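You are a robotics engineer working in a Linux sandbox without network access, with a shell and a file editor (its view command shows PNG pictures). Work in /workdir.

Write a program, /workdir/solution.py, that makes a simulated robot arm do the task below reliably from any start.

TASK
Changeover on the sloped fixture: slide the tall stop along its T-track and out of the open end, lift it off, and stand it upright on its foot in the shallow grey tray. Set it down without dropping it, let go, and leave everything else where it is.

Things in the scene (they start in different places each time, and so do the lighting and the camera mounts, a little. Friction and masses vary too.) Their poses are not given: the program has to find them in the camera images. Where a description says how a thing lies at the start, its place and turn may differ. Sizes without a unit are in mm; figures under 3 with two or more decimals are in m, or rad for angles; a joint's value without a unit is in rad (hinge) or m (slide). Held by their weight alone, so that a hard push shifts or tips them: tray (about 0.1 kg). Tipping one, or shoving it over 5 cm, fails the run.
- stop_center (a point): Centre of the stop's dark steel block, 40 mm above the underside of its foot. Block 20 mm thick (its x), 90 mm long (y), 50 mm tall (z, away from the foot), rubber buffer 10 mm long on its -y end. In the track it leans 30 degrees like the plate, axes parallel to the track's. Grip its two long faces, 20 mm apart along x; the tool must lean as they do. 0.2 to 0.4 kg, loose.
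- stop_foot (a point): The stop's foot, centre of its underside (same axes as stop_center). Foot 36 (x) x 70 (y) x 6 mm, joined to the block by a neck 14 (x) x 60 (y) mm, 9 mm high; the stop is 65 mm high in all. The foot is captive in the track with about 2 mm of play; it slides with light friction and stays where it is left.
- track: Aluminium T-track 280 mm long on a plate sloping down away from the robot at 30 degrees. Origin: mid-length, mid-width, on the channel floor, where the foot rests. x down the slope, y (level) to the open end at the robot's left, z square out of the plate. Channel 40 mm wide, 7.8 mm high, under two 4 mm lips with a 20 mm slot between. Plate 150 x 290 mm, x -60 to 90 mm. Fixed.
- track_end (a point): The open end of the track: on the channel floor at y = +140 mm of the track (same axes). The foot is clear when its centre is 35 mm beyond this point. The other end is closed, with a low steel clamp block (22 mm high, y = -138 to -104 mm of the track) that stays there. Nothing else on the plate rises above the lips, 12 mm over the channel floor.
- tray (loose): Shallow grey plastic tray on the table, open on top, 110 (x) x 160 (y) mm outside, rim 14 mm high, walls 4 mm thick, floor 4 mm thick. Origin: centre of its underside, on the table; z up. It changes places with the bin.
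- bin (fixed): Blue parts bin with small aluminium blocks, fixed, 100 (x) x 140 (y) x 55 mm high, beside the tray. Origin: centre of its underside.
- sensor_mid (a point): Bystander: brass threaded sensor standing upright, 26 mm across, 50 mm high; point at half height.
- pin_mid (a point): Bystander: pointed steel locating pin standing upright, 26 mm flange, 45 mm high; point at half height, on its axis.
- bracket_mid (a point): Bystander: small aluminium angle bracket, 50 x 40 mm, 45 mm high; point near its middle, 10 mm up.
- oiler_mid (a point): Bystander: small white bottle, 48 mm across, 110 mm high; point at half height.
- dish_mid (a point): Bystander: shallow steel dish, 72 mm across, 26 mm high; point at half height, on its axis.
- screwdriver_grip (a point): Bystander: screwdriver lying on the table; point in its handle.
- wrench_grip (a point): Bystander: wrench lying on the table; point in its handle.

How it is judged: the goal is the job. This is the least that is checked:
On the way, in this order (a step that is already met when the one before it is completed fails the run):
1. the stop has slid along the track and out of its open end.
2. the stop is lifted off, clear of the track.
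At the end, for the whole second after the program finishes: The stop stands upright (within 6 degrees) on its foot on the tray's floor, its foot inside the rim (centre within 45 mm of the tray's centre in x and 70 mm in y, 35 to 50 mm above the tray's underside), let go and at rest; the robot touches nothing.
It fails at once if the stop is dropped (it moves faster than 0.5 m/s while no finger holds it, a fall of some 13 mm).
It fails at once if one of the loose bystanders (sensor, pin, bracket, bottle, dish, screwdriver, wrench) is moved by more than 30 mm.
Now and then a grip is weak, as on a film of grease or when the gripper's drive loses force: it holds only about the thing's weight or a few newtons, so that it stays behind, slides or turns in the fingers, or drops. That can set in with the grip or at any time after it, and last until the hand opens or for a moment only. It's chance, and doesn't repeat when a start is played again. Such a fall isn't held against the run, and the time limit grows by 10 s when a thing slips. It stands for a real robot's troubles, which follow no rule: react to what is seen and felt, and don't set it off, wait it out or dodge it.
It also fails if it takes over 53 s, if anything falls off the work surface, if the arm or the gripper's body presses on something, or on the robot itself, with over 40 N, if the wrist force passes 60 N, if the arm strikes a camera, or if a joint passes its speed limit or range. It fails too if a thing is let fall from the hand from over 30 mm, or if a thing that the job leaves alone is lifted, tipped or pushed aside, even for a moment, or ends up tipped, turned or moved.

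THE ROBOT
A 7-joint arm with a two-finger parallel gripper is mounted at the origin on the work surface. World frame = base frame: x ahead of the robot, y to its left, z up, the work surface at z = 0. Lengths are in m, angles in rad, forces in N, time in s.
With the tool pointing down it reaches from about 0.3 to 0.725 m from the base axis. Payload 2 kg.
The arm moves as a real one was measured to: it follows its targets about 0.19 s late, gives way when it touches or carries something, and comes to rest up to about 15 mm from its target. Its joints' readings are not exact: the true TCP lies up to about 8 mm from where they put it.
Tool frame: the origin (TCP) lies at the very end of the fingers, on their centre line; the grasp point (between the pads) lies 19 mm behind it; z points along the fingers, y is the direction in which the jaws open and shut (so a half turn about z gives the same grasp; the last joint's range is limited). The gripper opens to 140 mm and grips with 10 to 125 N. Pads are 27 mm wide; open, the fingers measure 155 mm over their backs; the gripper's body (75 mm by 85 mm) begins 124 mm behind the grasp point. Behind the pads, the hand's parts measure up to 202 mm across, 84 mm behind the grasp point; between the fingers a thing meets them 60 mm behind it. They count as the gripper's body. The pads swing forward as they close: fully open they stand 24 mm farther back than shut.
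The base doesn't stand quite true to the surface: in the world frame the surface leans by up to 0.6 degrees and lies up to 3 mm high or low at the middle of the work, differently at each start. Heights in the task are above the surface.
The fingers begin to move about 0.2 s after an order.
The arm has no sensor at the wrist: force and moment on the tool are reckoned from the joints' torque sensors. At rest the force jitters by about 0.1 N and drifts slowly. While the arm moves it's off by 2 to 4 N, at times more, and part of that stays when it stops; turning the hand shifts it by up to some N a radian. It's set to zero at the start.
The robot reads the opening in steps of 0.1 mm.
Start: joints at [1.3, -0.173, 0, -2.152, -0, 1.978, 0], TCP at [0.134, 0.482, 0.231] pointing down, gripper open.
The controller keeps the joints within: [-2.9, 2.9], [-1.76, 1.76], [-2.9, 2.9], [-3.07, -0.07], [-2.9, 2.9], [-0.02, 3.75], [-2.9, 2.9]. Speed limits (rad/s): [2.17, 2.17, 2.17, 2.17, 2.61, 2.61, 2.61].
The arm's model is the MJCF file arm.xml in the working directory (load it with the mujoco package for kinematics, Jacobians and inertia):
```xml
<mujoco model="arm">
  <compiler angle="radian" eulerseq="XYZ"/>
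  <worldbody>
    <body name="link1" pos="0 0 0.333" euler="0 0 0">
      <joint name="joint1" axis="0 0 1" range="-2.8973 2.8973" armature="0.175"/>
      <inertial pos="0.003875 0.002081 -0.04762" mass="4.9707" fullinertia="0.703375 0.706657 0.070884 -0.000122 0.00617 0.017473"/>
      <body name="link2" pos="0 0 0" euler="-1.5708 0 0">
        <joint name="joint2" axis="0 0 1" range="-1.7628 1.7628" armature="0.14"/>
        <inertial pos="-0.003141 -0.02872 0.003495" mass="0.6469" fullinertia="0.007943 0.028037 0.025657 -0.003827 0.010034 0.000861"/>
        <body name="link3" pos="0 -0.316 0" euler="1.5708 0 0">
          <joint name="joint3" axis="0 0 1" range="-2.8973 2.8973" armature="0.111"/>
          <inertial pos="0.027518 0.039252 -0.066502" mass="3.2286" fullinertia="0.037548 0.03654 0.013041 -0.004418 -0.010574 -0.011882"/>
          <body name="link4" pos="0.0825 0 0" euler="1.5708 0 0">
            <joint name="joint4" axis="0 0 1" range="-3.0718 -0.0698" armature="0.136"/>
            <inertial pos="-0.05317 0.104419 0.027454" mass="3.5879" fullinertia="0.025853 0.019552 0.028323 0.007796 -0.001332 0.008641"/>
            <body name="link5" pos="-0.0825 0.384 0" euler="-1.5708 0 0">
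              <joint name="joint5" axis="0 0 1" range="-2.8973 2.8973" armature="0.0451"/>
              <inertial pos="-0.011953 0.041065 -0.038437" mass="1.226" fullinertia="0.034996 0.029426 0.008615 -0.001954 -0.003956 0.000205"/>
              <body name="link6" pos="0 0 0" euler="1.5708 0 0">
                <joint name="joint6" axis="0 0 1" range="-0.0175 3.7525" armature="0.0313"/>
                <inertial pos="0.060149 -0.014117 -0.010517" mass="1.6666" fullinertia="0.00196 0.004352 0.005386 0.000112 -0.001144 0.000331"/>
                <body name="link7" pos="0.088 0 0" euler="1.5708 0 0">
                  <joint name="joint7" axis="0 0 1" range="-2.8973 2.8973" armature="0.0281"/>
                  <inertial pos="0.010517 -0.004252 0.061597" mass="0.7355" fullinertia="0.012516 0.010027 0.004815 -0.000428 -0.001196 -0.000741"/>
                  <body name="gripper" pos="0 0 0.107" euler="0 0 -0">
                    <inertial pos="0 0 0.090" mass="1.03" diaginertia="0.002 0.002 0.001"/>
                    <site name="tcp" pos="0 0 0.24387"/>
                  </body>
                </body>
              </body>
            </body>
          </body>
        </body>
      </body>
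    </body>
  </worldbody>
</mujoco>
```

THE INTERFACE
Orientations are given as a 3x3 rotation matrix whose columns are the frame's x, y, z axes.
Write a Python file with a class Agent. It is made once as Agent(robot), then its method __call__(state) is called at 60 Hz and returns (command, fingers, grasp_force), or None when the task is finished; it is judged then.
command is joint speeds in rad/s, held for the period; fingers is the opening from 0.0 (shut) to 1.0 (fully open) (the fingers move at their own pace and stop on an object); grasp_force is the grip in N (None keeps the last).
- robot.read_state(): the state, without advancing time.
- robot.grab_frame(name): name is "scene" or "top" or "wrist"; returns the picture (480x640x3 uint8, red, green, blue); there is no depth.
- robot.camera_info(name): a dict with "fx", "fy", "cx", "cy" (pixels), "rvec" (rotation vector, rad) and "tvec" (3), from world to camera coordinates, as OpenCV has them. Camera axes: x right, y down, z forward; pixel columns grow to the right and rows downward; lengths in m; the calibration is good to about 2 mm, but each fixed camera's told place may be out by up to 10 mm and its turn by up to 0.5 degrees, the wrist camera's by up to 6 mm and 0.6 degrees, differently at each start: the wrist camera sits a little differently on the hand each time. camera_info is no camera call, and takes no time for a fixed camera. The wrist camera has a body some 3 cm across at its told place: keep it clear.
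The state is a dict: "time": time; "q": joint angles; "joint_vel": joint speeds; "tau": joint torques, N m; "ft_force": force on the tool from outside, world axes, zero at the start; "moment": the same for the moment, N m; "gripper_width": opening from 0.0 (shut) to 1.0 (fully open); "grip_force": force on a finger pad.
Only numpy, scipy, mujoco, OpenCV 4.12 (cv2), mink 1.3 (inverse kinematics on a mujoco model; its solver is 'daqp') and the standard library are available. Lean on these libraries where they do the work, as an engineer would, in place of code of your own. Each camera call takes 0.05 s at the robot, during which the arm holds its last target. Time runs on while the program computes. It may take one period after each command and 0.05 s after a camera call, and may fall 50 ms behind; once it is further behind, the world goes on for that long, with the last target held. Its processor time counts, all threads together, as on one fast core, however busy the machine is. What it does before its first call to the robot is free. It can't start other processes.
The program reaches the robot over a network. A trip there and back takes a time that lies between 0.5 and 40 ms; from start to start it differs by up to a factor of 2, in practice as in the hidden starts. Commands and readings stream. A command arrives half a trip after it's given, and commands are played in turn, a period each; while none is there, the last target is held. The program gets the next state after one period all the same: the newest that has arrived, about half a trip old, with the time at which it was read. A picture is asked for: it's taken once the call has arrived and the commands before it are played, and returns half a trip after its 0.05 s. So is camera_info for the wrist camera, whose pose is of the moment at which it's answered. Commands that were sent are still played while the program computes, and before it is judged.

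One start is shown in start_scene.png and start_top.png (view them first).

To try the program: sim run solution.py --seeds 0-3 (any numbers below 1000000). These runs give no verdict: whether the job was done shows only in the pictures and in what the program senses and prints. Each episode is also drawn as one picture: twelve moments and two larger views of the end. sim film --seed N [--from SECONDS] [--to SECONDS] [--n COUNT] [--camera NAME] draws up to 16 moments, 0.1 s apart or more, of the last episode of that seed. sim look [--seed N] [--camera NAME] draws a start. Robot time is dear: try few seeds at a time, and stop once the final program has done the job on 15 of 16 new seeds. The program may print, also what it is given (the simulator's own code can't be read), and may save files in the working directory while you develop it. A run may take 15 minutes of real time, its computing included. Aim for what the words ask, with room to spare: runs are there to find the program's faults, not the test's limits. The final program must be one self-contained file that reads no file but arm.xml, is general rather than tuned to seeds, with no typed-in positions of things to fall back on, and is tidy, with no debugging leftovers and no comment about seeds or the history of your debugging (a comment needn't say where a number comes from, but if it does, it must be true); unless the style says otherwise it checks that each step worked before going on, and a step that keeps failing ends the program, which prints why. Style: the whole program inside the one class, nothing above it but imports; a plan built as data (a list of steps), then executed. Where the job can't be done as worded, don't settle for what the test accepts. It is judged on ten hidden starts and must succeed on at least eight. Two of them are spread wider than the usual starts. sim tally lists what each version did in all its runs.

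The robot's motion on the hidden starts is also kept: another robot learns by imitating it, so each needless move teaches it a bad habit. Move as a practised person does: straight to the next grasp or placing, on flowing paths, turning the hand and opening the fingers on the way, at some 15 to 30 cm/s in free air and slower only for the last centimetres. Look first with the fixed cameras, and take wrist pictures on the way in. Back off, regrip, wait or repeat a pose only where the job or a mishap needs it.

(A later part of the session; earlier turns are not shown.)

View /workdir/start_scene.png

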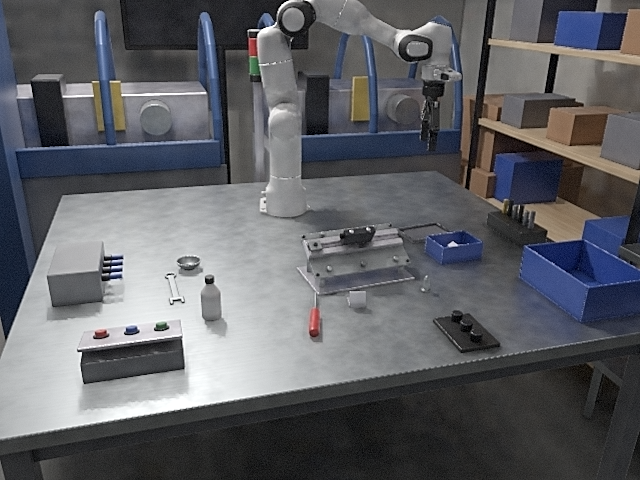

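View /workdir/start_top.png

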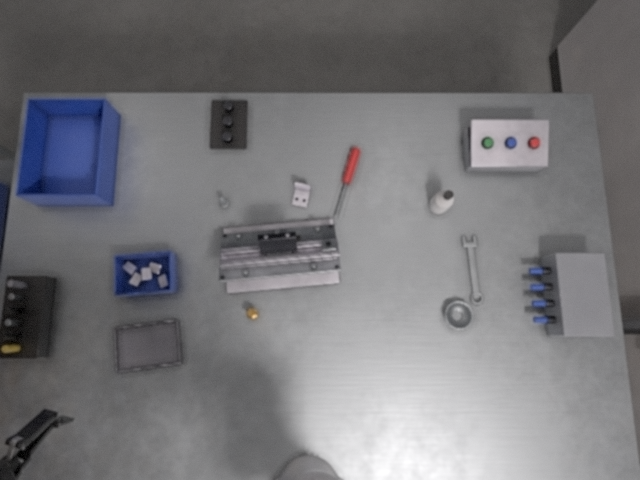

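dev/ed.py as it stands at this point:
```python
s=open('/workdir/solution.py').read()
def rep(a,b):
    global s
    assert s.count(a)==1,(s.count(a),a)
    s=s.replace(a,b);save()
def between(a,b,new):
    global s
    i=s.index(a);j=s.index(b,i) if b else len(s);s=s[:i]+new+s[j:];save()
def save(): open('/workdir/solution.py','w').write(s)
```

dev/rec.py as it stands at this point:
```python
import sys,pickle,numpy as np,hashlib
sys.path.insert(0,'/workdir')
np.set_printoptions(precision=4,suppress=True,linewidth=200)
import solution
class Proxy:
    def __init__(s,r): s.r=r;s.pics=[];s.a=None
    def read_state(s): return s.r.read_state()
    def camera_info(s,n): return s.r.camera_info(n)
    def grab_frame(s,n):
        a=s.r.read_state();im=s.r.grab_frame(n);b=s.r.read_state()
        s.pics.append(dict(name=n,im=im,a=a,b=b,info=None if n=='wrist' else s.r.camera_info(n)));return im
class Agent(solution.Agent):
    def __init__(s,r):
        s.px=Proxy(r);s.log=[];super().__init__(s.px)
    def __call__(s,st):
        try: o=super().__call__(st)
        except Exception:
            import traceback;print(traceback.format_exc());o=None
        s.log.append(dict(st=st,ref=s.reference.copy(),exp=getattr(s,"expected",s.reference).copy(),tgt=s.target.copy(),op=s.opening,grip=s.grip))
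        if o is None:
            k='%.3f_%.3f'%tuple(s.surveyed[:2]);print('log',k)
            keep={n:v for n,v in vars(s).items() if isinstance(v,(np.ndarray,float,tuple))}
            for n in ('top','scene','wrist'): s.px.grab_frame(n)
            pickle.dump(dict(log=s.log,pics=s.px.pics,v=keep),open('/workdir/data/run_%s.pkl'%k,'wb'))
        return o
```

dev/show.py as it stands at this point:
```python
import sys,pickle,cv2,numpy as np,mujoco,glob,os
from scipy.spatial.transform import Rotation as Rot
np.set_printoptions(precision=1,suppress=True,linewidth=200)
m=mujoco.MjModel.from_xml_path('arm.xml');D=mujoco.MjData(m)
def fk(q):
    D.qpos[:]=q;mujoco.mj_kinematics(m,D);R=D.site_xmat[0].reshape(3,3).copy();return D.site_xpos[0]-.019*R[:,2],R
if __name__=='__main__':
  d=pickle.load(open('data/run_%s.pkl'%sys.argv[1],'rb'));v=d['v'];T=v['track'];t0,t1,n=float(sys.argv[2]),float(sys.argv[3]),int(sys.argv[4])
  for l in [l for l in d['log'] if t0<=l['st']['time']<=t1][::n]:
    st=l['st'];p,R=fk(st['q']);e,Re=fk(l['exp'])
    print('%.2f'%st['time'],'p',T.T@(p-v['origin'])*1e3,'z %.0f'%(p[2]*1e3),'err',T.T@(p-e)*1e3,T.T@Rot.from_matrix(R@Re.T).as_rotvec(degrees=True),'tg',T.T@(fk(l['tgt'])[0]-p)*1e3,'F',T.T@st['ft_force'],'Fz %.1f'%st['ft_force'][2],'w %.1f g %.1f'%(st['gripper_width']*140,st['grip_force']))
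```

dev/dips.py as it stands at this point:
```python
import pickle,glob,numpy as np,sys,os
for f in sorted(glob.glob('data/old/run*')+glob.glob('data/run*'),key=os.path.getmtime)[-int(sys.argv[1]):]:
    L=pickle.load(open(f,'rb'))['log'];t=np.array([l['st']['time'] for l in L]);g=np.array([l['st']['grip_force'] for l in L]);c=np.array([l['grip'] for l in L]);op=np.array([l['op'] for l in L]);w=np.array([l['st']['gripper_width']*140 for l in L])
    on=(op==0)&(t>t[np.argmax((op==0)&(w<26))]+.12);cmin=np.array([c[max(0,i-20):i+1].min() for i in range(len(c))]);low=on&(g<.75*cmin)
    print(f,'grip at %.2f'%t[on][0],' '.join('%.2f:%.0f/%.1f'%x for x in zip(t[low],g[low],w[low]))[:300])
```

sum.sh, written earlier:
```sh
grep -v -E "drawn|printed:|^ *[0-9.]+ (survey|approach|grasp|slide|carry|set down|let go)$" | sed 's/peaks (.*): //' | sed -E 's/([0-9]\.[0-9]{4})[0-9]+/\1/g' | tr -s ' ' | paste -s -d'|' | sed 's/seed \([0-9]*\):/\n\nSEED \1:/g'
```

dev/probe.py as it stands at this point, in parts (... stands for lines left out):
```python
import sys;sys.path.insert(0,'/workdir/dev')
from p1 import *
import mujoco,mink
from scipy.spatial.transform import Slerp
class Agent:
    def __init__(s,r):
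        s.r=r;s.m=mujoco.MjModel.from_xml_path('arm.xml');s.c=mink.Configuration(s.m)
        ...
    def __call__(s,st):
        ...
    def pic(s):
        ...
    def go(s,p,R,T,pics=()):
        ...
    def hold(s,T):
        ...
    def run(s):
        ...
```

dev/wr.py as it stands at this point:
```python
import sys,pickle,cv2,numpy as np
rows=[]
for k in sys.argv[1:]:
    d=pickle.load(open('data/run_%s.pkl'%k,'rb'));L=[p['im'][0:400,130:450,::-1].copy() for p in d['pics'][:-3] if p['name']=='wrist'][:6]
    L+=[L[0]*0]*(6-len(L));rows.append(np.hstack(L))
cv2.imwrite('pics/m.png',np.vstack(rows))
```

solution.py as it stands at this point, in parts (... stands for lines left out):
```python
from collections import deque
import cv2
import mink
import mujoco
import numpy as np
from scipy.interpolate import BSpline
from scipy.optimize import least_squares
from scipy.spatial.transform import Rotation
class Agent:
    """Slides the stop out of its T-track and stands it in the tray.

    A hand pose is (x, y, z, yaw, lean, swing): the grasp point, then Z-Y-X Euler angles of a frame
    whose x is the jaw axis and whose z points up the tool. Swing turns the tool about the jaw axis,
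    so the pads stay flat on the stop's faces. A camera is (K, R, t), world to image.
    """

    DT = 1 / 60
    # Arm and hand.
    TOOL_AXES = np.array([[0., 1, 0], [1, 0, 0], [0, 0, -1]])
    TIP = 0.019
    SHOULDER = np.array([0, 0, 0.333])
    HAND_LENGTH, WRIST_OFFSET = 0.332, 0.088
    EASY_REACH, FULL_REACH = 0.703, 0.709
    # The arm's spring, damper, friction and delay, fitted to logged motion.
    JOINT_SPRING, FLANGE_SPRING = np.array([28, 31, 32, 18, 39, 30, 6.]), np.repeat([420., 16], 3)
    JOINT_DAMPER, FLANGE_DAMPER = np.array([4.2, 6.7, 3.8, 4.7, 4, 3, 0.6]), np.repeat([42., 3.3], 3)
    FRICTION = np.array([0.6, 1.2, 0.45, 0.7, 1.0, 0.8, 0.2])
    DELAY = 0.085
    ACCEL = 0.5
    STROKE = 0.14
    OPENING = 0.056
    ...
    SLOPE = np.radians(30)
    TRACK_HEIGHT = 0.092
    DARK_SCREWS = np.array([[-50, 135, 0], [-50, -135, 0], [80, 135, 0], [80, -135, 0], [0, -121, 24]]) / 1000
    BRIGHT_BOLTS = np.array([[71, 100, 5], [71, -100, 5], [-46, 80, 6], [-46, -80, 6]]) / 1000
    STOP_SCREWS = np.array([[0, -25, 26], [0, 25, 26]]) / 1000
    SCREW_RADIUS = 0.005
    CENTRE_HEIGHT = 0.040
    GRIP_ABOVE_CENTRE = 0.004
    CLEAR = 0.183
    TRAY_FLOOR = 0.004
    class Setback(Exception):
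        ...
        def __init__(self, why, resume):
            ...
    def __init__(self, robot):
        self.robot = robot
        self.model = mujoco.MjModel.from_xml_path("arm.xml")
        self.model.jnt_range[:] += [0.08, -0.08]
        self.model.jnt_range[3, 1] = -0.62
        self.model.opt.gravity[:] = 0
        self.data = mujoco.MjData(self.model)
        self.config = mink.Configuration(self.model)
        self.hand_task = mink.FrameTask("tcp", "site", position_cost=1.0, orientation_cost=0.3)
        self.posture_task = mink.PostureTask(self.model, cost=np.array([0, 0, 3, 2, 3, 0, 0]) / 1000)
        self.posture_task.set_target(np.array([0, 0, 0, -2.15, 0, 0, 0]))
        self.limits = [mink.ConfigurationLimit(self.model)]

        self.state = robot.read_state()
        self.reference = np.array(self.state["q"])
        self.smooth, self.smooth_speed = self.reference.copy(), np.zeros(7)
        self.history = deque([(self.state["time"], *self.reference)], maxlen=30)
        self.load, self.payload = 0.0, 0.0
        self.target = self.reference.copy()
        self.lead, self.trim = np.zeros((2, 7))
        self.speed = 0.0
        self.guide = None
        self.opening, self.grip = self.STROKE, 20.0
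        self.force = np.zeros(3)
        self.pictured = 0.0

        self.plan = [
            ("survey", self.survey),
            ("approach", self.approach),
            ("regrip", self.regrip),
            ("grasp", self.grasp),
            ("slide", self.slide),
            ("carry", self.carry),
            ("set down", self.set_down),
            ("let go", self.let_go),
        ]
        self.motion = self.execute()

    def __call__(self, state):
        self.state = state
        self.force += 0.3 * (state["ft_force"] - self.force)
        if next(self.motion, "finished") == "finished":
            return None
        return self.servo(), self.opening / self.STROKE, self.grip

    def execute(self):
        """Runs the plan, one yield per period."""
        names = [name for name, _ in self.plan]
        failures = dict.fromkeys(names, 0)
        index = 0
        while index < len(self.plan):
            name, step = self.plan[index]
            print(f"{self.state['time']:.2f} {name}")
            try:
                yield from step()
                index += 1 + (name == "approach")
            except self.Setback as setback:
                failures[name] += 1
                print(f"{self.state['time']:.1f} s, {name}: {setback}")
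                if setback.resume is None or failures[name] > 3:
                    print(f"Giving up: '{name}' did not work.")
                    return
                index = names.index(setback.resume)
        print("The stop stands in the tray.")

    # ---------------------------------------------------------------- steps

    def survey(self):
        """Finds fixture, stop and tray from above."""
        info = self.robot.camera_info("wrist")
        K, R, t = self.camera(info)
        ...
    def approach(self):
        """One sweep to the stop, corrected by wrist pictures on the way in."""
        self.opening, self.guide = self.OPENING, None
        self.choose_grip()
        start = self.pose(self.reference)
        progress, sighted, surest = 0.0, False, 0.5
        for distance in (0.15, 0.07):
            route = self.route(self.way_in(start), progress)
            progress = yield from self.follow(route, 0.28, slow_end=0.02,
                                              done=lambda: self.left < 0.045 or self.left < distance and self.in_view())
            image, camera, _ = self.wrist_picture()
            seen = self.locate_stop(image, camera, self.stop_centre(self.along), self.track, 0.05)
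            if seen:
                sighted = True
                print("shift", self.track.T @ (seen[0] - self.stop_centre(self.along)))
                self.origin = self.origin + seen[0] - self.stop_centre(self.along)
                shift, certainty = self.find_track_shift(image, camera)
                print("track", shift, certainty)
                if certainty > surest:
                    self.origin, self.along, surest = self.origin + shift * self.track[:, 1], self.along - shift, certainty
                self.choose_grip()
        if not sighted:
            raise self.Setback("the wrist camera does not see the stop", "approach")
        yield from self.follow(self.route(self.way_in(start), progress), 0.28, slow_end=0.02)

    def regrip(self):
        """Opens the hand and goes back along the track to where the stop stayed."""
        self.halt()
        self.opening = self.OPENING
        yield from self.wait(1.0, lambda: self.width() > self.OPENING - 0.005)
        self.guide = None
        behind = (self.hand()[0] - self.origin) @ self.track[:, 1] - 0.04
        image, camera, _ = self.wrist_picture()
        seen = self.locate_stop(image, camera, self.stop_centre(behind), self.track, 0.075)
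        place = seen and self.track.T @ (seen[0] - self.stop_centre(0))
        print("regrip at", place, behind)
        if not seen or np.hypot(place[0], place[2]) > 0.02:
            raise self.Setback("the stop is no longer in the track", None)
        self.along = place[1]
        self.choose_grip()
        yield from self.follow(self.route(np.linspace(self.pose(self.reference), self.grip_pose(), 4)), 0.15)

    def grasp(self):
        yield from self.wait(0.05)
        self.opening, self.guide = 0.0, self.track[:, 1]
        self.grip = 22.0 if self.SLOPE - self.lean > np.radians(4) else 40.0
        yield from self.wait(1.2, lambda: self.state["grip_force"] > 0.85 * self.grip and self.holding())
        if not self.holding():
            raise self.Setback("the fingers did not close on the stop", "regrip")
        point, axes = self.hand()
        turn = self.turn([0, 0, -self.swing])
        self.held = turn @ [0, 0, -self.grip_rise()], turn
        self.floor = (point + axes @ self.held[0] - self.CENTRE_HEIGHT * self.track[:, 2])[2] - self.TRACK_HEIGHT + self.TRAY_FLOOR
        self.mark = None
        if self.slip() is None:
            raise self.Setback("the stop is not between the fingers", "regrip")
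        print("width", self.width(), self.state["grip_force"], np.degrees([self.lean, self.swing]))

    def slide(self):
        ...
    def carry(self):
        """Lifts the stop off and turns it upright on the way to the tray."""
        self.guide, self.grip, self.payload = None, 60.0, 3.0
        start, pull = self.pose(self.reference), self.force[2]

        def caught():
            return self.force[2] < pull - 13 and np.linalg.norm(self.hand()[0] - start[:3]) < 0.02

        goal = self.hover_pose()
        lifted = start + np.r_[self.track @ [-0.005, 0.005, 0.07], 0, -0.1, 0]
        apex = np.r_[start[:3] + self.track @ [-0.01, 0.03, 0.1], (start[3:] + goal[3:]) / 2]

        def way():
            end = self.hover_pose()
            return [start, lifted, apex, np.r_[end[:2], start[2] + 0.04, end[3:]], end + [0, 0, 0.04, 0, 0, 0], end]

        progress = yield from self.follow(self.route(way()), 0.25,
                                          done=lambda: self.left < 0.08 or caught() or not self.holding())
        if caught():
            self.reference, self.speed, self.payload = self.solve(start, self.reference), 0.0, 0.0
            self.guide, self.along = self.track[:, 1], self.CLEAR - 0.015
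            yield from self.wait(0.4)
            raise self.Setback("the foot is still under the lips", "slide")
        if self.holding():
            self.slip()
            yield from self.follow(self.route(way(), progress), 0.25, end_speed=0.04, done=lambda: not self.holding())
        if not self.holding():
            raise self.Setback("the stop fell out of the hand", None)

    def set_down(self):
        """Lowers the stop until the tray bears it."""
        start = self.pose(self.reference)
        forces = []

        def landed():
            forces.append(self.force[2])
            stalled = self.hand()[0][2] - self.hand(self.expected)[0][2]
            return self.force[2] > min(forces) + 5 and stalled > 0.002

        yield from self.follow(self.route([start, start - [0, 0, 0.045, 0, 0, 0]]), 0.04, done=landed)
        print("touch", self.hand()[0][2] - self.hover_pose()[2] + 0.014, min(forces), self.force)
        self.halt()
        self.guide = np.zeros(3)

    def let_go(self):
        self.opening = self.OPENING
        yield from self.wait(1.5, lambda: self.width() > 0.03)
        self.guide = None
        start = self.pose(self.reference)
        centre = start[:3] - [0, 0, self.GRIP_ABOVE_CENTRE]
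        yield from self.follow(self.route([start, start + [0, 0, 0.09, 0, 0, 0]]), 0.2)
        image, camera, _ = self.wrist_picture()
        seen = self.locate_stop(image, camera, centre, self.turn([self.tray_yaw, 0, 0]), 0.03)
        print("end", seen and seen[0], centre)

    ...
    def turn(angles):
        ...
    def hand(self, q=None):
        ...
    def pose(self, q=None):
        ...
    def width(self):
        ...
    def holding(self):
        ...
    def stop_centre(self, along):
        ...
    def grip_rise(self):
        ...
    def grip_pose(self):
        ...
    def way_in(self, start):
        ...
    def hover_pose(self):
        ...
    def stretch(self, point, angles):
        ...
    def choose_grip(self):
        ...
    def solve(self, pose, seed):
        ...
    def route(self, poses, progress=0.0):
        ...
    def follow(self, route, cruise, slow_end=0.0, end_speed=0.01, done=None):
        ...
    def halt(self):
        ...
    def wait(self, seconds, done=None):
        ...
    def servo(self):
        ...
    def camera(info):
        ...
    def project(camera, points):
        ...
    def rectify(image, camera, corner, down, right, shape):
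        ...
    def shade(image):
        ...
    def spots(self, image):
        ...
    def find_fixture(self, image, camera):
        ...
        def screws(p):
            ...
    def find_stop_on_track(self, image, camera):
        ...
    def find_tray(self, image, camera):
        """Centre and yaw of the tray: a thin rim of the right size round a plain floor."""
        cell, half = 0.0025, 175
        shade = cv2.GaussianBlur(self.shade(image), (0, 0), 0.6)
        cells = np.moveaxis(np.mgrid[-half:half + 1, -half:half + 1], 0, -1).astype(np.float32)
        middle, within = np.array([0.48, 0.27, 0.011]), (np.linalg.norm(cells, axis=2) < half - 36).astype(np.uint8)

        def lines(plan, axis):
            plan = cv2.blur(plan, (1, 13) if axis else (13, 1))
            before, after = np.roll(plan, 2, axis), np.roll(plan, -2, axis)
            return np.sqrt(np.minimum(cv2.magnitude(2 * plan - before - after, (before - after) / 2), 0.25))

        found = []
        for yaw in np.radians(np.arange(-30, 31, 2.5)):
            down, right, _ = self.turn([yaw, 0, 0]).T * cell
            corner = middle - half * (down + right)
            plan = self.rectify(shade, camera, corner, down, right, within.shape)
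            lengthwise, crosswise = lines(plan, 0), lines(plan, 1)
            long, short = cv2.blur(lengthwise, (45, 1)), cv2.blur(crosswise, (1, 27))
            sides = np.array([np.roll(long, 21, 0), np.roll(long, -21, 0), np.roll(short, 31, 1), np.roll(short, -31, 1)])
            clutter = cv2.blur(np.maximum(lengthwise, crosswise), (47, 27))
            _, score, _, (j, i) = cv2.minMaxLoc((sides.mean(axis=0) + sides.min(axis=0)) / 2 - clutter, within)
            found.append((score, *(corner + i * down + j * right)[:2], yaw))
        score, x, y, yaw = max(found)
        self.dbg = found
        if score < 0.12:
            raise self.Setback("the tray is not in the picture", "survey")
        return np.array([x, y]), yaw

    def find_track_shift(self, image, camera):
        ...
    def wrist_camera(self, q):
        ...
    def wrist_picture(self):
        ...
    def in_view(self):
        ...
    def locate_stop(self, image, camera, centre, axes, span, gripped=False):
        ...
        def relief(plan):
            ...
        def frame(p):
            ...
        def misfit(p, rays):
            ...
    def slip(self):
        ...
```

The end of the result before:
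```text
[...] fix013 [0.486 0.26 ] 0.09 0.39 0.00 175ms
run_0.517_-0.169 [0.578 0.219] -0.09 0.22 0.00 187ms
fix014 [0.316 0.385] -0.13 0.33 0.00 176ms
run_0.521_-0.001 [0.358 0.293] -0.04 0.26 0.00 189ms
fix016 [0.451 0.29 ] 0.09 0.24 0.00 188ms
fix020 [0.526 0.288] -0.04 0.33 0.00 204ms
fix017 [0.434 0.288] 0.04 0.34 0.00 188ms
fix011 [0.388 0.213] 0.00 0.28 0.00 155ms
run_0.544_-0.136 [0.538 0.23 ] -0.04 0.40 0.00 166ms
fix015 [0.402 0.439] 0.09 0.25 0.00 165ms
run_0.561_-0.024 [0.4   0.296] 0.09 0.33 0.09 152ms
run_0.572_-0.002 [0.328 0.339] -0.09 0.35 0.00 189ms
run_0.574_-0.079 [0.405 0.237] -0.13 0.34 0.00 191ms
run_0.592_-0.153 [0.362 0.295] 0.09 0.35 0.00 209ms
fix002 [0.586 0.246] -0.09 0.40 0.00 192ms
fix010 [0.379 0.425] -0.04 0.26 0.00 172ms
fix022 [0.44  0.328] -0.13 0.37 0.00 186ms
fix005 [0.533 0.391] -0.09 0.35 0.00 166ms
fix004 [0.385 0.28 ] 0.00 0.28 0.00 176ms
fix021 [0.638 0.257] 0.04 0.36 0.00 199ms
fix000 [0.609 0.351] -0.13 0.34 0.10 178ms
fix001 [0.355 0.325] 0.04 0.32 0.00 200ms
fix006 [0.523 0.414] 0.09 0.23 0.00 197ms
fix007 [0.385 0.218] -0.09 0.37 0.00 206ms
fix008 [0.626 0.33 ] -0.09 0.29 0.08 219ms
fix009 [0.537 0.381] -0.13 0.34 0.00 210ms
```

```bash
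cd /workdir; python - <<'E'
import sys;sys.path.insert(0,'dev')
from ed import *
rep("        self.dbg = found\n","")
between("        self.plan = [","        self.motion",'''        # Each step: its name, its action and the step that follows when it has worked.
        self.plan = [
            ("survey", self.survey, "approach"),
            ("approach", self.approach, "grasp"),
            ("grasp", self.grasp, "slide"),
            ("slide", self.slide, "carry"),
            ("carry", self.carry, "set down"),
            ("set down", self.set_down, "let go"),
            ("let go", self.let_go, None),
            # Only after a setback:
            ("regrip", self.regrip, "grasp"),
            ("search", self.search, None),
        ]
''')
between("    def execute(self):","    # -------",'''    def execute(self):
        """Runs the plan, yielding once per period."""
        steps = {name: (action, following) for name, action, following in self.plan}
        setbacks = dict.fromkeys(steps, 0)
        name = self.plan[0][0]
        while name:
            action, following = steps[name]
            print(f"{self.state['time']:.2f} {name}")
            try:
                yield from action()
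            except self.Setback as setback:
                setbacks[name] += 1
                print(f"At {self.state['time']:.1f} s, in '{name}': {setback}.")
                if setback.resume is None or setbacks[name] > self.RETRIES:
                    print("Giving up.")
                    return
                following = setback.resume
            name = following
        print("The stop stands in the tray.")

''')
rep("    DT = 1 / 60\n","    DT = 1 / 60\n    RETRIES = 3\n")
rep("self.track, 0.05)\n            if seen:","self.track,\n                                    0.025 if sighted else 0.05)\n            if seen:")
rep('''        self.halt()
        self.opening = self.OPENING
        yield from self.wait(1.0''','''        self.opening = self.OPENING
        yield from self.wait(1.0''')
rep('no longer in the track", None)','no longer in the track", "search")')
rep('fell out of the hand", None)','fell out of the hand", "search")')
rep("    def grasp(self):",'''    def search(self):
        """Looks down from above for a stop that has left the hand."""
        self.opening, self.guide, self.payload = self.STROKE, None, 0.0
        spot = self.hand()[0][:2]
        start = self.pose(self.reference)
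        vantage = np.r_[spot + [0, 0.04], self.floor + 0.2, 0, 0, 0]
        yield from self.wait(0.3)
        yield from self.follow(self.route([start, np.r_[start[:2], vantage[2], start[3:]], vantage]), 0.2)
        yield from self.wait(0.3)
        image, camera, _ = self.wrist_picture()
        raise self.Setback("todo", None)

    def grasp(self):''')
E
cat > dev/drop.py <<'E'
import sys;sys.path.insert(0,'/workdir/dev')
import rec,numpy as np
class Agent(rec.Agent):
    """Test only: loosens the fingers once during the carry, to exercise the recovery."""
    t0=None;done=False
    def __call__(s,st):
        o=super().__call__(st)
        if o is None: return o
        if s.t0 is None and s.payload>0:
            s.t0=st['time']+(s.surveyed[0]*1e4%1)*2.2-.1;print('loosen after %.2f'%(s.t0-st['time']))
        if s.t0 and s.t0<st['time']<s.t0+.3: return o[0],.0225/.14,o[2]
        return o
E
sim run dev/drop.py --seeds 42-49 > /tmp/o.txt; grep -v -E "score|shift|track [-0-9]|row|width" /tmp/o.txt | bash dev/sum.sh
cat > dev/last.py <<'E'
import pickle,glob,os,cv2,numpy as np,sys
L=[]
for f in sorted(glob.glob('data/run*'),key=os.path.getmtime)[-int(sys.argv[1]):]:
    im=pickle.load(open(f,'rb'))['pics'][-1]['im'][...,::-1].copy();cv2.putText(im,f[9:-4],(0,20),0,.7,(0,255,255),2);L.append(im)
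L+=[L[0]*0]*(-len(L)%3);cv2.imwrite('pics/m.png',np.vstack([np.hstack(L[i:i+3]) for i in range(0,len(L),3)]))
E
python dev/last.py 8
```

View /workdir/pics/m.png

```text


SEED 42: ran (10.71 s, 0.12 s of it while the program computed)| {'wrist_N': 13.76, 'joint_speed': 0.55}| [ 0.5877 -0.023 0.092 ] 0.0795 0.0409 [0.6197 0.243 ] 0.1308| loosen after 1.60| touch 0.0204 -0.1373 [-0.7323 -2.1506 12.3336]| end [0.6233 0.2315 0.0518] [0.62 0.2381 0.0676]| The stop stands in the tray.| log 0.588_-0.023|

SEED 43: ran (10.5 s, 0.13 s of it while the program computed)| {'wrist_N': 3.52, 'joint_speed': 0.43}| [ 0.5067 -0.0963 0.092 ] 0.1406 -0.0310 [0.478 0.3807] 0.1308| loosen after 0.04| At 7.3 s, in 'carry': the stop fell out of the hand.| 7.30 search| At 8.9 s, in 'search': todo.| Giving up.| log 0.507_-0.096|

SEED 44: ran (9.52 s, 0.12 s of it while the program computed)| {'wrist_N': 8.38, 'joint_speed': 0.46}| [ 0.4604 -0.0565 0.092 ] 0.1904 0.031 [0.54 0.2875] 0.0| At 5.6 s, in 'slide': the stop stayed behind.| 5.62 regrip| regrip at [ 0.0622 0.1694 -0.0255] 0.1544| At 6.1 s, in 'regrip': the stop is no longer in the track.| 6.07 search| At 7.9 s, in 'search': todo.| Giving up.| log 0.460_-0.056|

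SEED 45: ran (11.27 s, 0.14 s of it while the program computed)| {'wrist_N': 9.68, 'joint_speed': 0.46}| [ 0.516 -0.1148 0.092 ] 0.1251 0.0249 [0.3972 0.2703] 0.0872| loosen after 1.88| touch 0.0097 -1.9337 [-1.0096 -0.4536 6.0641]| end [0.3938 0.2677 0.0481] [0.3941 0.2722 0.0546]| The stop stands in the tray.| log 0.516_-0.115|

SEED 46: ran (12.75 s, 0.15 s of it while the program computed)| {'wrist_N': 5.08, 'joint_speed': 0.34}| [ 0.4616 -0.2192 0.092 ] 0.0467 -0.0450 [0.525 0.315] 0.0| loosen after 1.74| At 9.4 s, in 'carry': the stop fell out of the hand.| 9.42 search| At 11.2 s, in 'search': todo.| Giving up.| log 0.462_-0.219|

SEED 47: ran (11.21 s, 0.12 s of it while the program computed)| {'wrist_N': 4.7, 'joint_speed': 0.41}| [0.5381 0.0084 0.092 ] -0.1589 -0.0210 [0.4435 0.3145] 0.0872| At 4.6 s, in 'grasp': the stop is not between the fingers.| 4.60 regrip| regrip at [ 0.0005 -0.0168 0.0013] -0.0618| At 6.9 s, in 'slide': the grip is weak.| 6.92 regrip| regrip at [0.0039 0.1374 0.0019] 0.0944| At 8.7 s, in 'slide': the stop slipped back in the fingers.| At 9.1 s, in 'slide': the stop slipped back in the fingers.| At 9.6 s, in 'slide': the stop slipped back in the fingers.| Giving up.| log 0.538_0.008|

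SEED 48: ran (9.77 s, 0.16 s of it while the program computed)| {'wrist_N': 11.07, 'joint_speed': 0.41}| [ 0.6244 -0.0036 0.092 ] 0.0755 0.033 [0.5394 0.3378] -0.1308| loosen after 0.23| At 6.9 s, in 'carry': the stop fell out of the hand.| 6.92 search| At 8.2 s, in 'search': todo.| Giving up.| log 0.624_-0.004|

SEED 49: ran (11.21 s, 0.12 s of it while the program computed)| {'wrist_N': 4.37, 'joint_speed': 0.53}| [ 0.6098 -0.1741 0.092 ] 0.0438 -0.0530 [0.4087 0.1843] 0.0436| loosen after 0.52| At 8.2 s, in 'carry': the stop fell out of the hand.| 8.20 search| At 9.6 s, in 'search': todo.| Giving up.| log 0.610_-0.174|8 run
```

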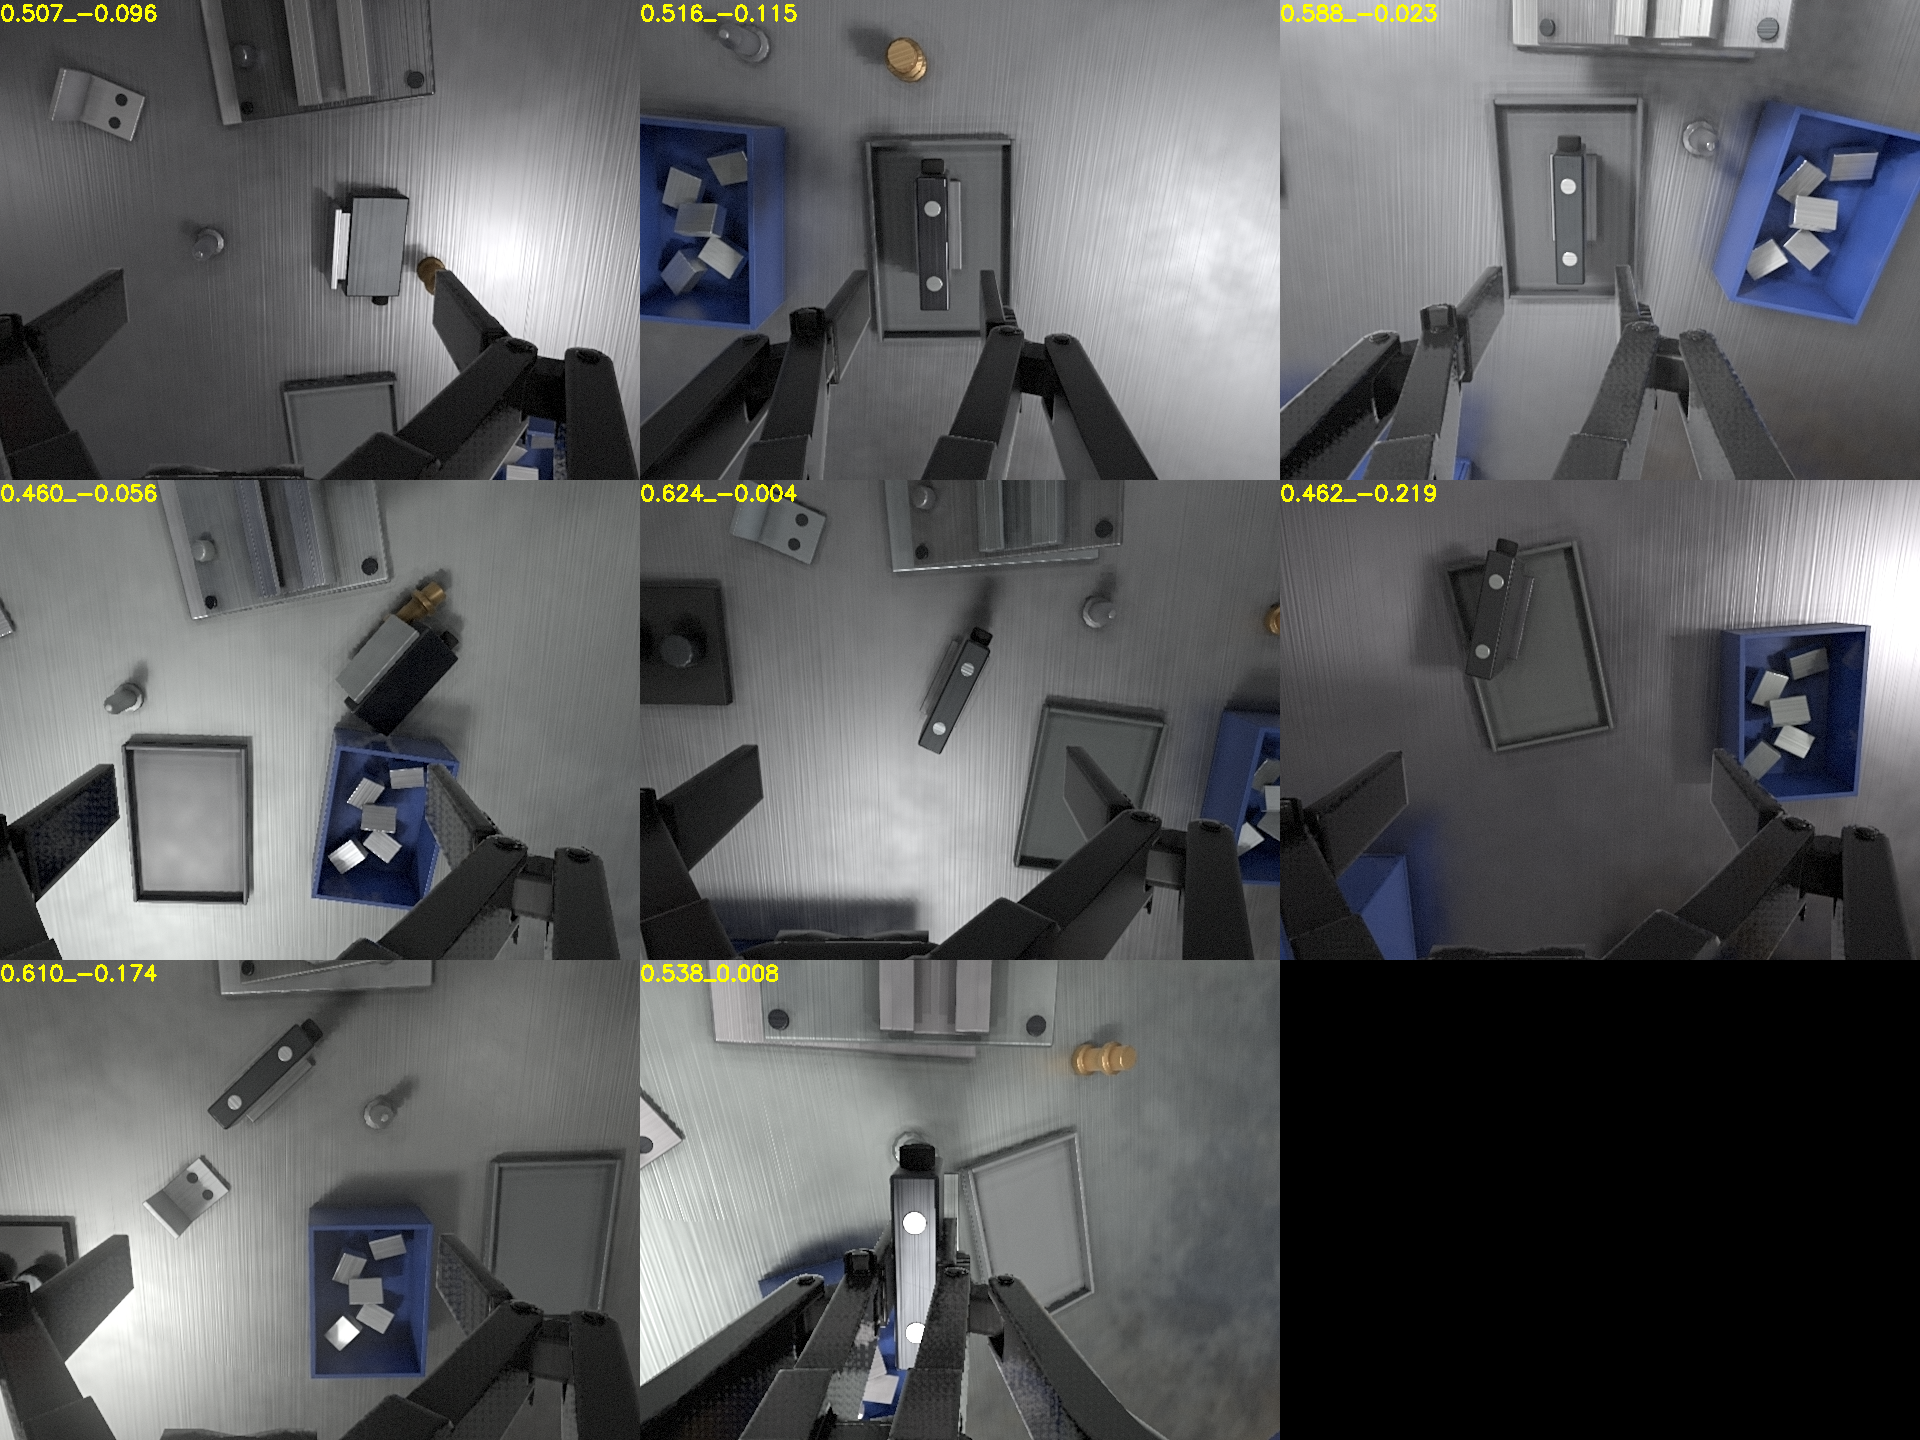

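```bash
cd /workdir; python dev/show.py 0.460_-0.056 3.9 5.8 3; sed -n '/seed 44: ran/,/seed 45/p;/seed 47: ran/,/seed 48/p' /tmp/o.txt | bash dev/sum.sh; python dev/wr.py 0.460_-0.056 0.538_0.008; python dev/dips.py 8
```

View /workdir/pics/m.png

```text
3.90 p [ 0.3 34.  44.1] z 128 err [ 0.2 -1.  -1.9] [0.3 0.2 0.3] tg [-1.7 -3.1 -1.3] F [ 1.   0.1 -1.2] Fz -1.6 w 56.0 g 0.0
3.95 p [-0.  34.1 43. ] z 128 err [-0.1 -0.8 -2.1] [0.3 0.2 0.3] tg [-1.4 -3.2  0.2] F [ 0.6 -0.2 -1. ] Fz -1.1 w 56.0 g 0.0
4.00 p [-0.3 34.2 42.6] z 127 err [-0.3 -0.8 -2. ] [0.3 0.2 0.3] tg [-1.3 -3.2  1. ] F [ 0.4 -0.3 -1. ] Fz -1.1 w 56.0 g 0.0
4.05 p [-0.3 34.2 42.6] z 127 err [-0.3 -0.8 -1.7] [0.3 0.2 0.3] tg [-1.3 -3.2  1.3] F [ 0.9 -0.5 -0.4] Fz -0.8 w 55.1 g 0.0
4.10 p [-0.3 34.2 42.7] z 127 err [-0.3 -0.8 -1.5] [0.3 0.2 0.3] tg [-1.4 -3.1  1.4] F [ 0.9 -0.3 -0.9] Fz -1.3 w 44.0 g 0.0
4.15 p [-0.3 34.2 42.7] z 127 err [-0.3 -0.8 -1.5] [0.3 0.2 0.3] tg [-1.4 -3.1  1.5] F [ 0.7 -0.3 -0.6] Fz -0.9 w 31.6 g 0.0
4.20 p [-4.1 34.2 42.9] z 129 err [-4.1 -0.8 -1.1] [0.3 0.7 0.3] tg [ 2.4 -3.   1.3] F [-0.3 -0.4 -4.3] Fz -3.6 w 19.5 g 19.4
4.33 p [-4.6 33.9 43. ] z 130 err [-4.6 -1.1 -1.1] [0.3 0.8 0.2] tg [ 2.8 -1.1  1.3] F [ 1.3  0.5 -3.5] Fz -3.7 w 18.7 g 43.7
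4.38 p [-4.6 33.9 42.8] z 130 err [-4.6 -1.1 -1.2] [0.3 0.8 0.2] tg [2.2 2.8 1.3] F [ 0.5  0.5 -2. ] Fz -2.0 w 18.7 g 43.8
4.43 p [-4.6 33.9 42.9] z 130 err [-4.6 -1.4 -1.2] [0.3 0.8 0.2] tg [1.4 8.3 1. ] F [ 0.8  0.7 -1.5] Fz -1.7 w 18.7 g 43.9
4.48 p [-4.6 34.  42.9] z 130 err [-4.6 -2.2 -1.2] [0.3 0.8 0.3] tg [ 0.6 14.6  0.7] F [ 0.6  0.2 -1.5] Fz -1.6 w 18.7 g 43.9
4.53 p [-4.6 34.3 42.9] z 130 err [-4.6 -3.7 -1.1] [0.3 0.8 0.3] tg [-0.  21.4  0.5] F [ 0.3 -0.7 -1.9] Fz -1.8 w 18.7 g 43.9
4.58 p [-4.4 35.1 42.9] z 130 err [-4.6 -5.7 -1.2] [0.3 0.8 0.2] tg [-0.6 28.5  0.3] F [-0.4 -1.4 -0.9] Fz -0.6 w 18.7 g 44.1
4.63 p [-4.3 36.7 42.9] z 130 err [-4.5 -8.1 -1.2] [0.2 0.8 0.2] tg [-0.9 34.5  0.1] F [-0.5 -1.9 -0.5] Fz -0.2 w 18.7 g 44.1
4.68 p [-4.3 39.3 42.9] z 130 err [ -4.6 -10.6  -1.2] [0.  0.9 0.1] tg [-1.  39.9 -0.1] F [ 0.7 -2.3 -0.8] Fz -1.0 w 18.7 g 44.1
4.73 p [-4.2 43.7 43. ] z 130 err [ -4.6 -12.4  -1.2] [-0.1  0.9  0.1] tg [-1.1 43.7 -0.2] F [-0.  -1.6 -1.1] Fz -1.0 w 18.7 g 44.1
4.78 p [-4.1 49.9 43. ] z 130 err [ -4.5 -13.   -1.2] [-0.1  0.9  0.1] tg [-1.2 46.  -0.3] F [ 0.  -1.5 -1.9] Fz -1.6 w 18.7 g 44.1
4.83 p [-4.  57.3 43. ] z 129 err [ -4.4 -12.6  -1.2] [-0.1  0.9  0.1] tg [-1.3 47.  -0.2] F [-0.  -1.8 -1. ] Fz -0.9 w 18.7 g 44.1
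4.88 p [-3.8 65.8 42.9] z 129 err [ -4.3 -11.4  -1.3] [-0.2  0.9  0.1] tg [-1.4 46.9 -0.2] F [ 0.7 -2.  -0.8] Fz -1.1 w 18.7 g 44.1
4.93 p [-3.7 74.7 42.9] z 129 err [-4.2 -9.8 -1.3] [-0.2  0.9  0.2] tg [-1.5 46.3 -0.2] F [ 0.2 -1.4 -0.8] Fz -0.8 w 18.7 g 44.1
4.98 p [-3.6 84.  42.8] z 129 err [-4.1 -7.9 -1.4] [-0.2  0.9  0.2] tg [-1.4 45.2 -0.1] F [-0.  -0.9 -1.3] Fz -1.2 w 18.7 g 44.0
5.03 p [-3.5 93.3 42.8] z 129 err [-3.9 -6.1 -1.4] [-0.2  0.9  0.2] tg [-1.3 43.9  0.1] F [ 0.1 -0.5 -0.7] Fz -0.6 w 18.7 g 44.0
5.08 p [ -3.3 102.4  42.8] z 129 err [-3.8 -4.4 -1.4] [-0.2  0.9  0.3] tg [-1.1 42.4  0.2] F [-0.4 -0.8 -0.3] Fz -0.1 w 18.7 g 44.0
5.22 p [ -3.  125.3  42.6] z 129 err [-3.4  6.5 -1.7] [-0.3  0.9  0.3] tg [-1.1 27.   0.6] F [ 0.4 -0.2 -0.9] Fz -1.0 w 18.7 g 44.0
5.27 p [ -2.8 131.7  42.5] z 128 err [-3.3  9.9 -1.7] [-0.4  0.9  0.4] tg [-0.7 27.9  0.8] F [ 0.8 -0.2 -0.3] Fz -0.7 w 18.7 g 44.0
5.32 p [ -2.8 136.6  42.4] z 128 err [-3.3  7.3 -1.8] [-0.5  0.9  0.4] tg [-0.2 30.5  1.1] F [ 0.6 -1.2 -1. ] Fz -1.2 w 18.7 g 44.0
5.37 p [ -2.7 141.1  42.4] z 128 err [-3.2  4.2 -1.9] [-0.5  0.9  0.4] tg [ 0.4 33.5  1.4] F [ 0.6 -2.1 -1.1] Fz -1.2 w 18.7 g 43.9
5.42 p [ -2.6 145.8  42.3] z 128 err [-3.1  1.5 -1.9] [-0.4  0.9  0.3] tg [ 0.8 36.3  1.7] F [ 0.9 -2.7 -2.4] Fz -2.6 w 18.7 g 43.9
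5.47 p [ -2.5 151.2  42.2] z 128 err [-3.  -0.7 -2. ] [-0.3  0.9  0.3] tg [ 1.  37.4  2. ] F [ 1.5 -2.3 -3.5] Fz -3.8 w 18.7 g 43.8
5.52 p [ -2.5 157.3  42.2] z 128 err [-2.9 -2.1 -2. ] [-0.2  0.9  0.3] tg [ 1.1 36.1  2.1] F [ 1.5 -2.5 -4.2] Fz -4.4 w 18.7 g 43.7
5.57 p [ -2.4 164.1  42.2] z 128 err [-2.8 -2.4 -2. ] [-0.2  0.9  0.3] tg [ 1.1 32.9  2.1] F [ 1.6 -1.4 -3.8] Fz -4.1 w 18.7 g 43.7
5.62 p [ -2.3 171.4  42.2] z 128 err [-2.7 -1.8 -2. ] [-0.1  0.8  0.3] tg [ 0.9 26.1  2.2] F [ 0.9 -1.5 -3.8] Fz -3.8 w 18.7 g 43.7
5.75 p [ -2.1 188.5  42. ] z 128 err [-2.3  6.9 -2.1] [-0.2  0.7  0.4] tg [0.5 7.6 2.2] F [ 1.6  0.9 -3.8] Fz -4.1 w 18.7 g 43.7
5.80 p [ -2.1 192.4  41.9] z 128 err [-2.3  9.3 -2.2] [-0.2  0.6  0.5] tg [0.2 2.9 2.2] F [ 1.   0.8 -3.9] Fz -3.9 w 18.7 g 43.7


SEED 44: ran (9.52 s, 0.12 s of it while the program computed)| {'wrist_N': 8.38, 'joint_speed': 0.46}| [ 0.4604 -0.0565 0.092 ] 0.1904 0.031 [0.54 0.2875] 0.0| score 0.73 [0.8125 0.875 ]| shift [ 0.0037 -0.0085 0.0082]| track -0.004 1.0813| score 0.84 [1. 1.]| shift [ 0.0001 0.003 -0.008 ]| track -0.002 0.0269| score 0.59 [0.9688 0.75 ]| row 0.0 [ 5.2436 9.3971 -10.6183]| width 0.0187 43.7017 [30. 0.]| score 0.57 [1. 0.5938]| row -0.0854 [ 5.5032 10.4161 -12.0115]| score 0.58 [0.4688 0.4062]| At 5.6 s, in 'slide': the stop stayed behind.| 5.62 regrip| score 0.63 [0.5 0.625]| regrip at [ 0.0622 0.1694 -0.0255] 0.1544| At 6.1 s, in 'regrip': the stop is no longer in the track.| 6.07 search| At 7.9 s, in 'search': todo.| Giving up.| log 0.460_-0.056|

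SEED 45: ran (11.27 s, 0.14 s of it while the program computed)|

SEED 47: ran (11.21 s, 0.12 s of it while the program computed)| {'wrist_N': 4.7, 'joint_speed': 0.41}| [0.5381 0.0084 0.092 ] -0.1589 -0.0210 [0.4435 0.3145] 0.0872| score 0.70 [0.8125 0.625 ]| shift [ 0.0003 -0.0254 -0.0004]| track -0.002 0.3306| score 0.82 [1. 1.]| shift [-0.0002 0.0005 -0.008 ]| track 0.0 1.3913| score 0.57 [0.5 0.5]| At 4.6 s, in 'grasp': the stop is not between the fingers.| 4.60 regrip| score 0.76 [1. 1.]| regrip at [ 0.0005 -0.0168 0.0013] -0.0618| score 0.56 [0.4688 0.6562]| row 0.0 [ 27.0113 9.484 -13.1717]| width 0.0191 39.8214 [30. 0.]| score 0.57 [0.5 0.625]| row -67.9982 [-44.1712 -6.6084 -58.8786]| At 6.9 s, in 'slide': the grip is weak.| 6.92 regrip| score 0.75 [1. 1.]| regrip at [0.0039 0.1374 0.0019] 0.0944| score 0.51 [0.5312 0.5625]| row 0.0 [ 34.0284 32.444 -46.565 ]| width 0.0191 39.7965 [30. 0.]| score 0.55 [0.5 0.625]| row -58.2745 [ 23.7978 -25.3913 12.0904]| At 8.7 s, in 'slide': the stop slipped back in the fingers.| score 0.56 [0.4688 0.625 ]| row -49.0565 [ 34.6882 -53.4479 26.648 ]| At 9.1 s, in 'slide': the stop slipped back in the fingers.| score 0.53 [0.5 0.5312]| row 11.1466 [-31.5501 -69.5725 35.7162]| At 9.6 s, in 'slide': the stop slipped back in the fingers.| Giving up.| log 0.538_0.008|

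SEED 48: ran (9.77 s, 0.16 s of it while the program computed)
data/run_0.507_-0.096.pkl grip at 4.84 6.97:1/20.6 6.98:1/21.9 7.00:1/22.4 7.02:0/22.5 7.03:1/22.5 7.05:1/22.5 7.07:0/22.5 7.08:0/22.5 7.10:0/22.5 7.12:0/22.5 7.13:0/22.5 7.15:0/22.5 7.17:0/22.5 7.18:0/22.5 7.20:0/22.5 7.22:0/22.5 7.23:0/22.5 7.25:0/22.5 7.27:0/20.2 7.28:0/16.6
data/run_0.516_-0.115.pkl grip at 4.65 8.22:1/20.7 8.23:0/21.9 8.25:0/22.4 8.27:0/22.5 8.28:0/22.5 8.30:0/22.5 8.32:0/22.5 8.33:0/22.5 8.35:0/22.5 8.37:0/22.5 8.38:0/22.5 8.40:0/22.5 8.42:0/22.5 8.43:0/22.5 8.45:0/22.5 8.47:0/22.5 8.48:0/22.5 8.50:0/22.5 8.52:4/20.3
data/run_0.588_-0.023.pkl grip at 4.49 7.67:32/19.3 7.69:1/21.4 7.71:0/22.1 7.72:0/22.4 7.74:0/22.5 7.76:0/22.5 7.78:0/22.5 7.79:0/22.5 7.81:0/22.5 7.83:0/22.5 7.84:1/22.6 7.86:0/22.5 7.88:0/22.5 7.89:0/22.5 7.91:0/22.5 7.92:0/22.5 7.94:0/22.5 7.96:0/22.5 7.97:1/21.6
data/run_0.460_-0.056.pkl grip at 4.32 
data/run_0.624_-0.004.pkl grip at 4.62 6.57:36/19.3 6.58:0/21.4 6.60:3/22.1 6.62:0/22.4 6.63:0/22.5 6.65:0/22.5 6.67:0/22.5 6.68:0/22.5 6.70:0/22.5 6.72:0/22.5 6.73:0/22.5 6.75:0/22.5 6.77:0/22.5 6.78:0/22.5 6.80:0/22.5 6.82:0/22.5 6.83:0/22.5 6.85:0/22.5 6.87:0/21.6 6.88:0/18.4 6.90:0/14.6
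data/run_0.462_-0.219.pkl grip at 5.17 9.07:0/20.7 9.08:0/21.9 9.10:0/22.4 9.12:0/22.5 9.13:0/22.5 9.15:0/22.5 9.17:0/22.5 9.18:0/22.5 9.20:0/22.5 9.22:0/22.5 9.23:0/22.5 9.25:0/22.5 9.27:0/22.5 9.28:2/22.5 9.30:0/22.5 9.32:0/22.5 9.33:0/22.5 9.35:0/22.5 9.37:0/21.6 9.38:0/18.4 9.40:0/14.6
data/run_0.610_-0.174.pkl grip at 5.16 7.87:1/20.6 7.88:1/21.9 7.90:0/22.4 7.92:0/22.5 7.93:0/22.5 7.95:0/22.5 7.97:0/22.5 7.98:0/22.5 8.00:0/22.5 8.02:0/22.5 8.03:0/22.5 8.05:0/22.5 8.07:0/22.5 8.08:0/22.5 8.10:0/22.5 8.12:0/22.5 8.13:0/22.5 8.15:0/22.5 8.17:0/20.2 8.18:0/16.6
data/run_0.538_0.008.pkl grip at 5.33 5.33:0/56.0 5.34:0/56.0 5.36:0/56.0 5.38:0/56.0 5.39:0/56.0 5.41:0/56.0 5.42:0/56.0 5.44:0/56.0 5.46:0/56.0 5.47:0/56.0 5.49:0/56.0 5.51:0/56.0 5.53:0/56.0 5.54:0/56.0 5.56:0/55.1 5.58:0/51.9 5.59:0/48.1 5.61:0/44.0 5.62:0/39.9 5.64:0/35.7 5.66:0/31.6 5.67:0/27.4 5.69:0/23.3 5.71:23/19.5 7.71:0/56.0
```

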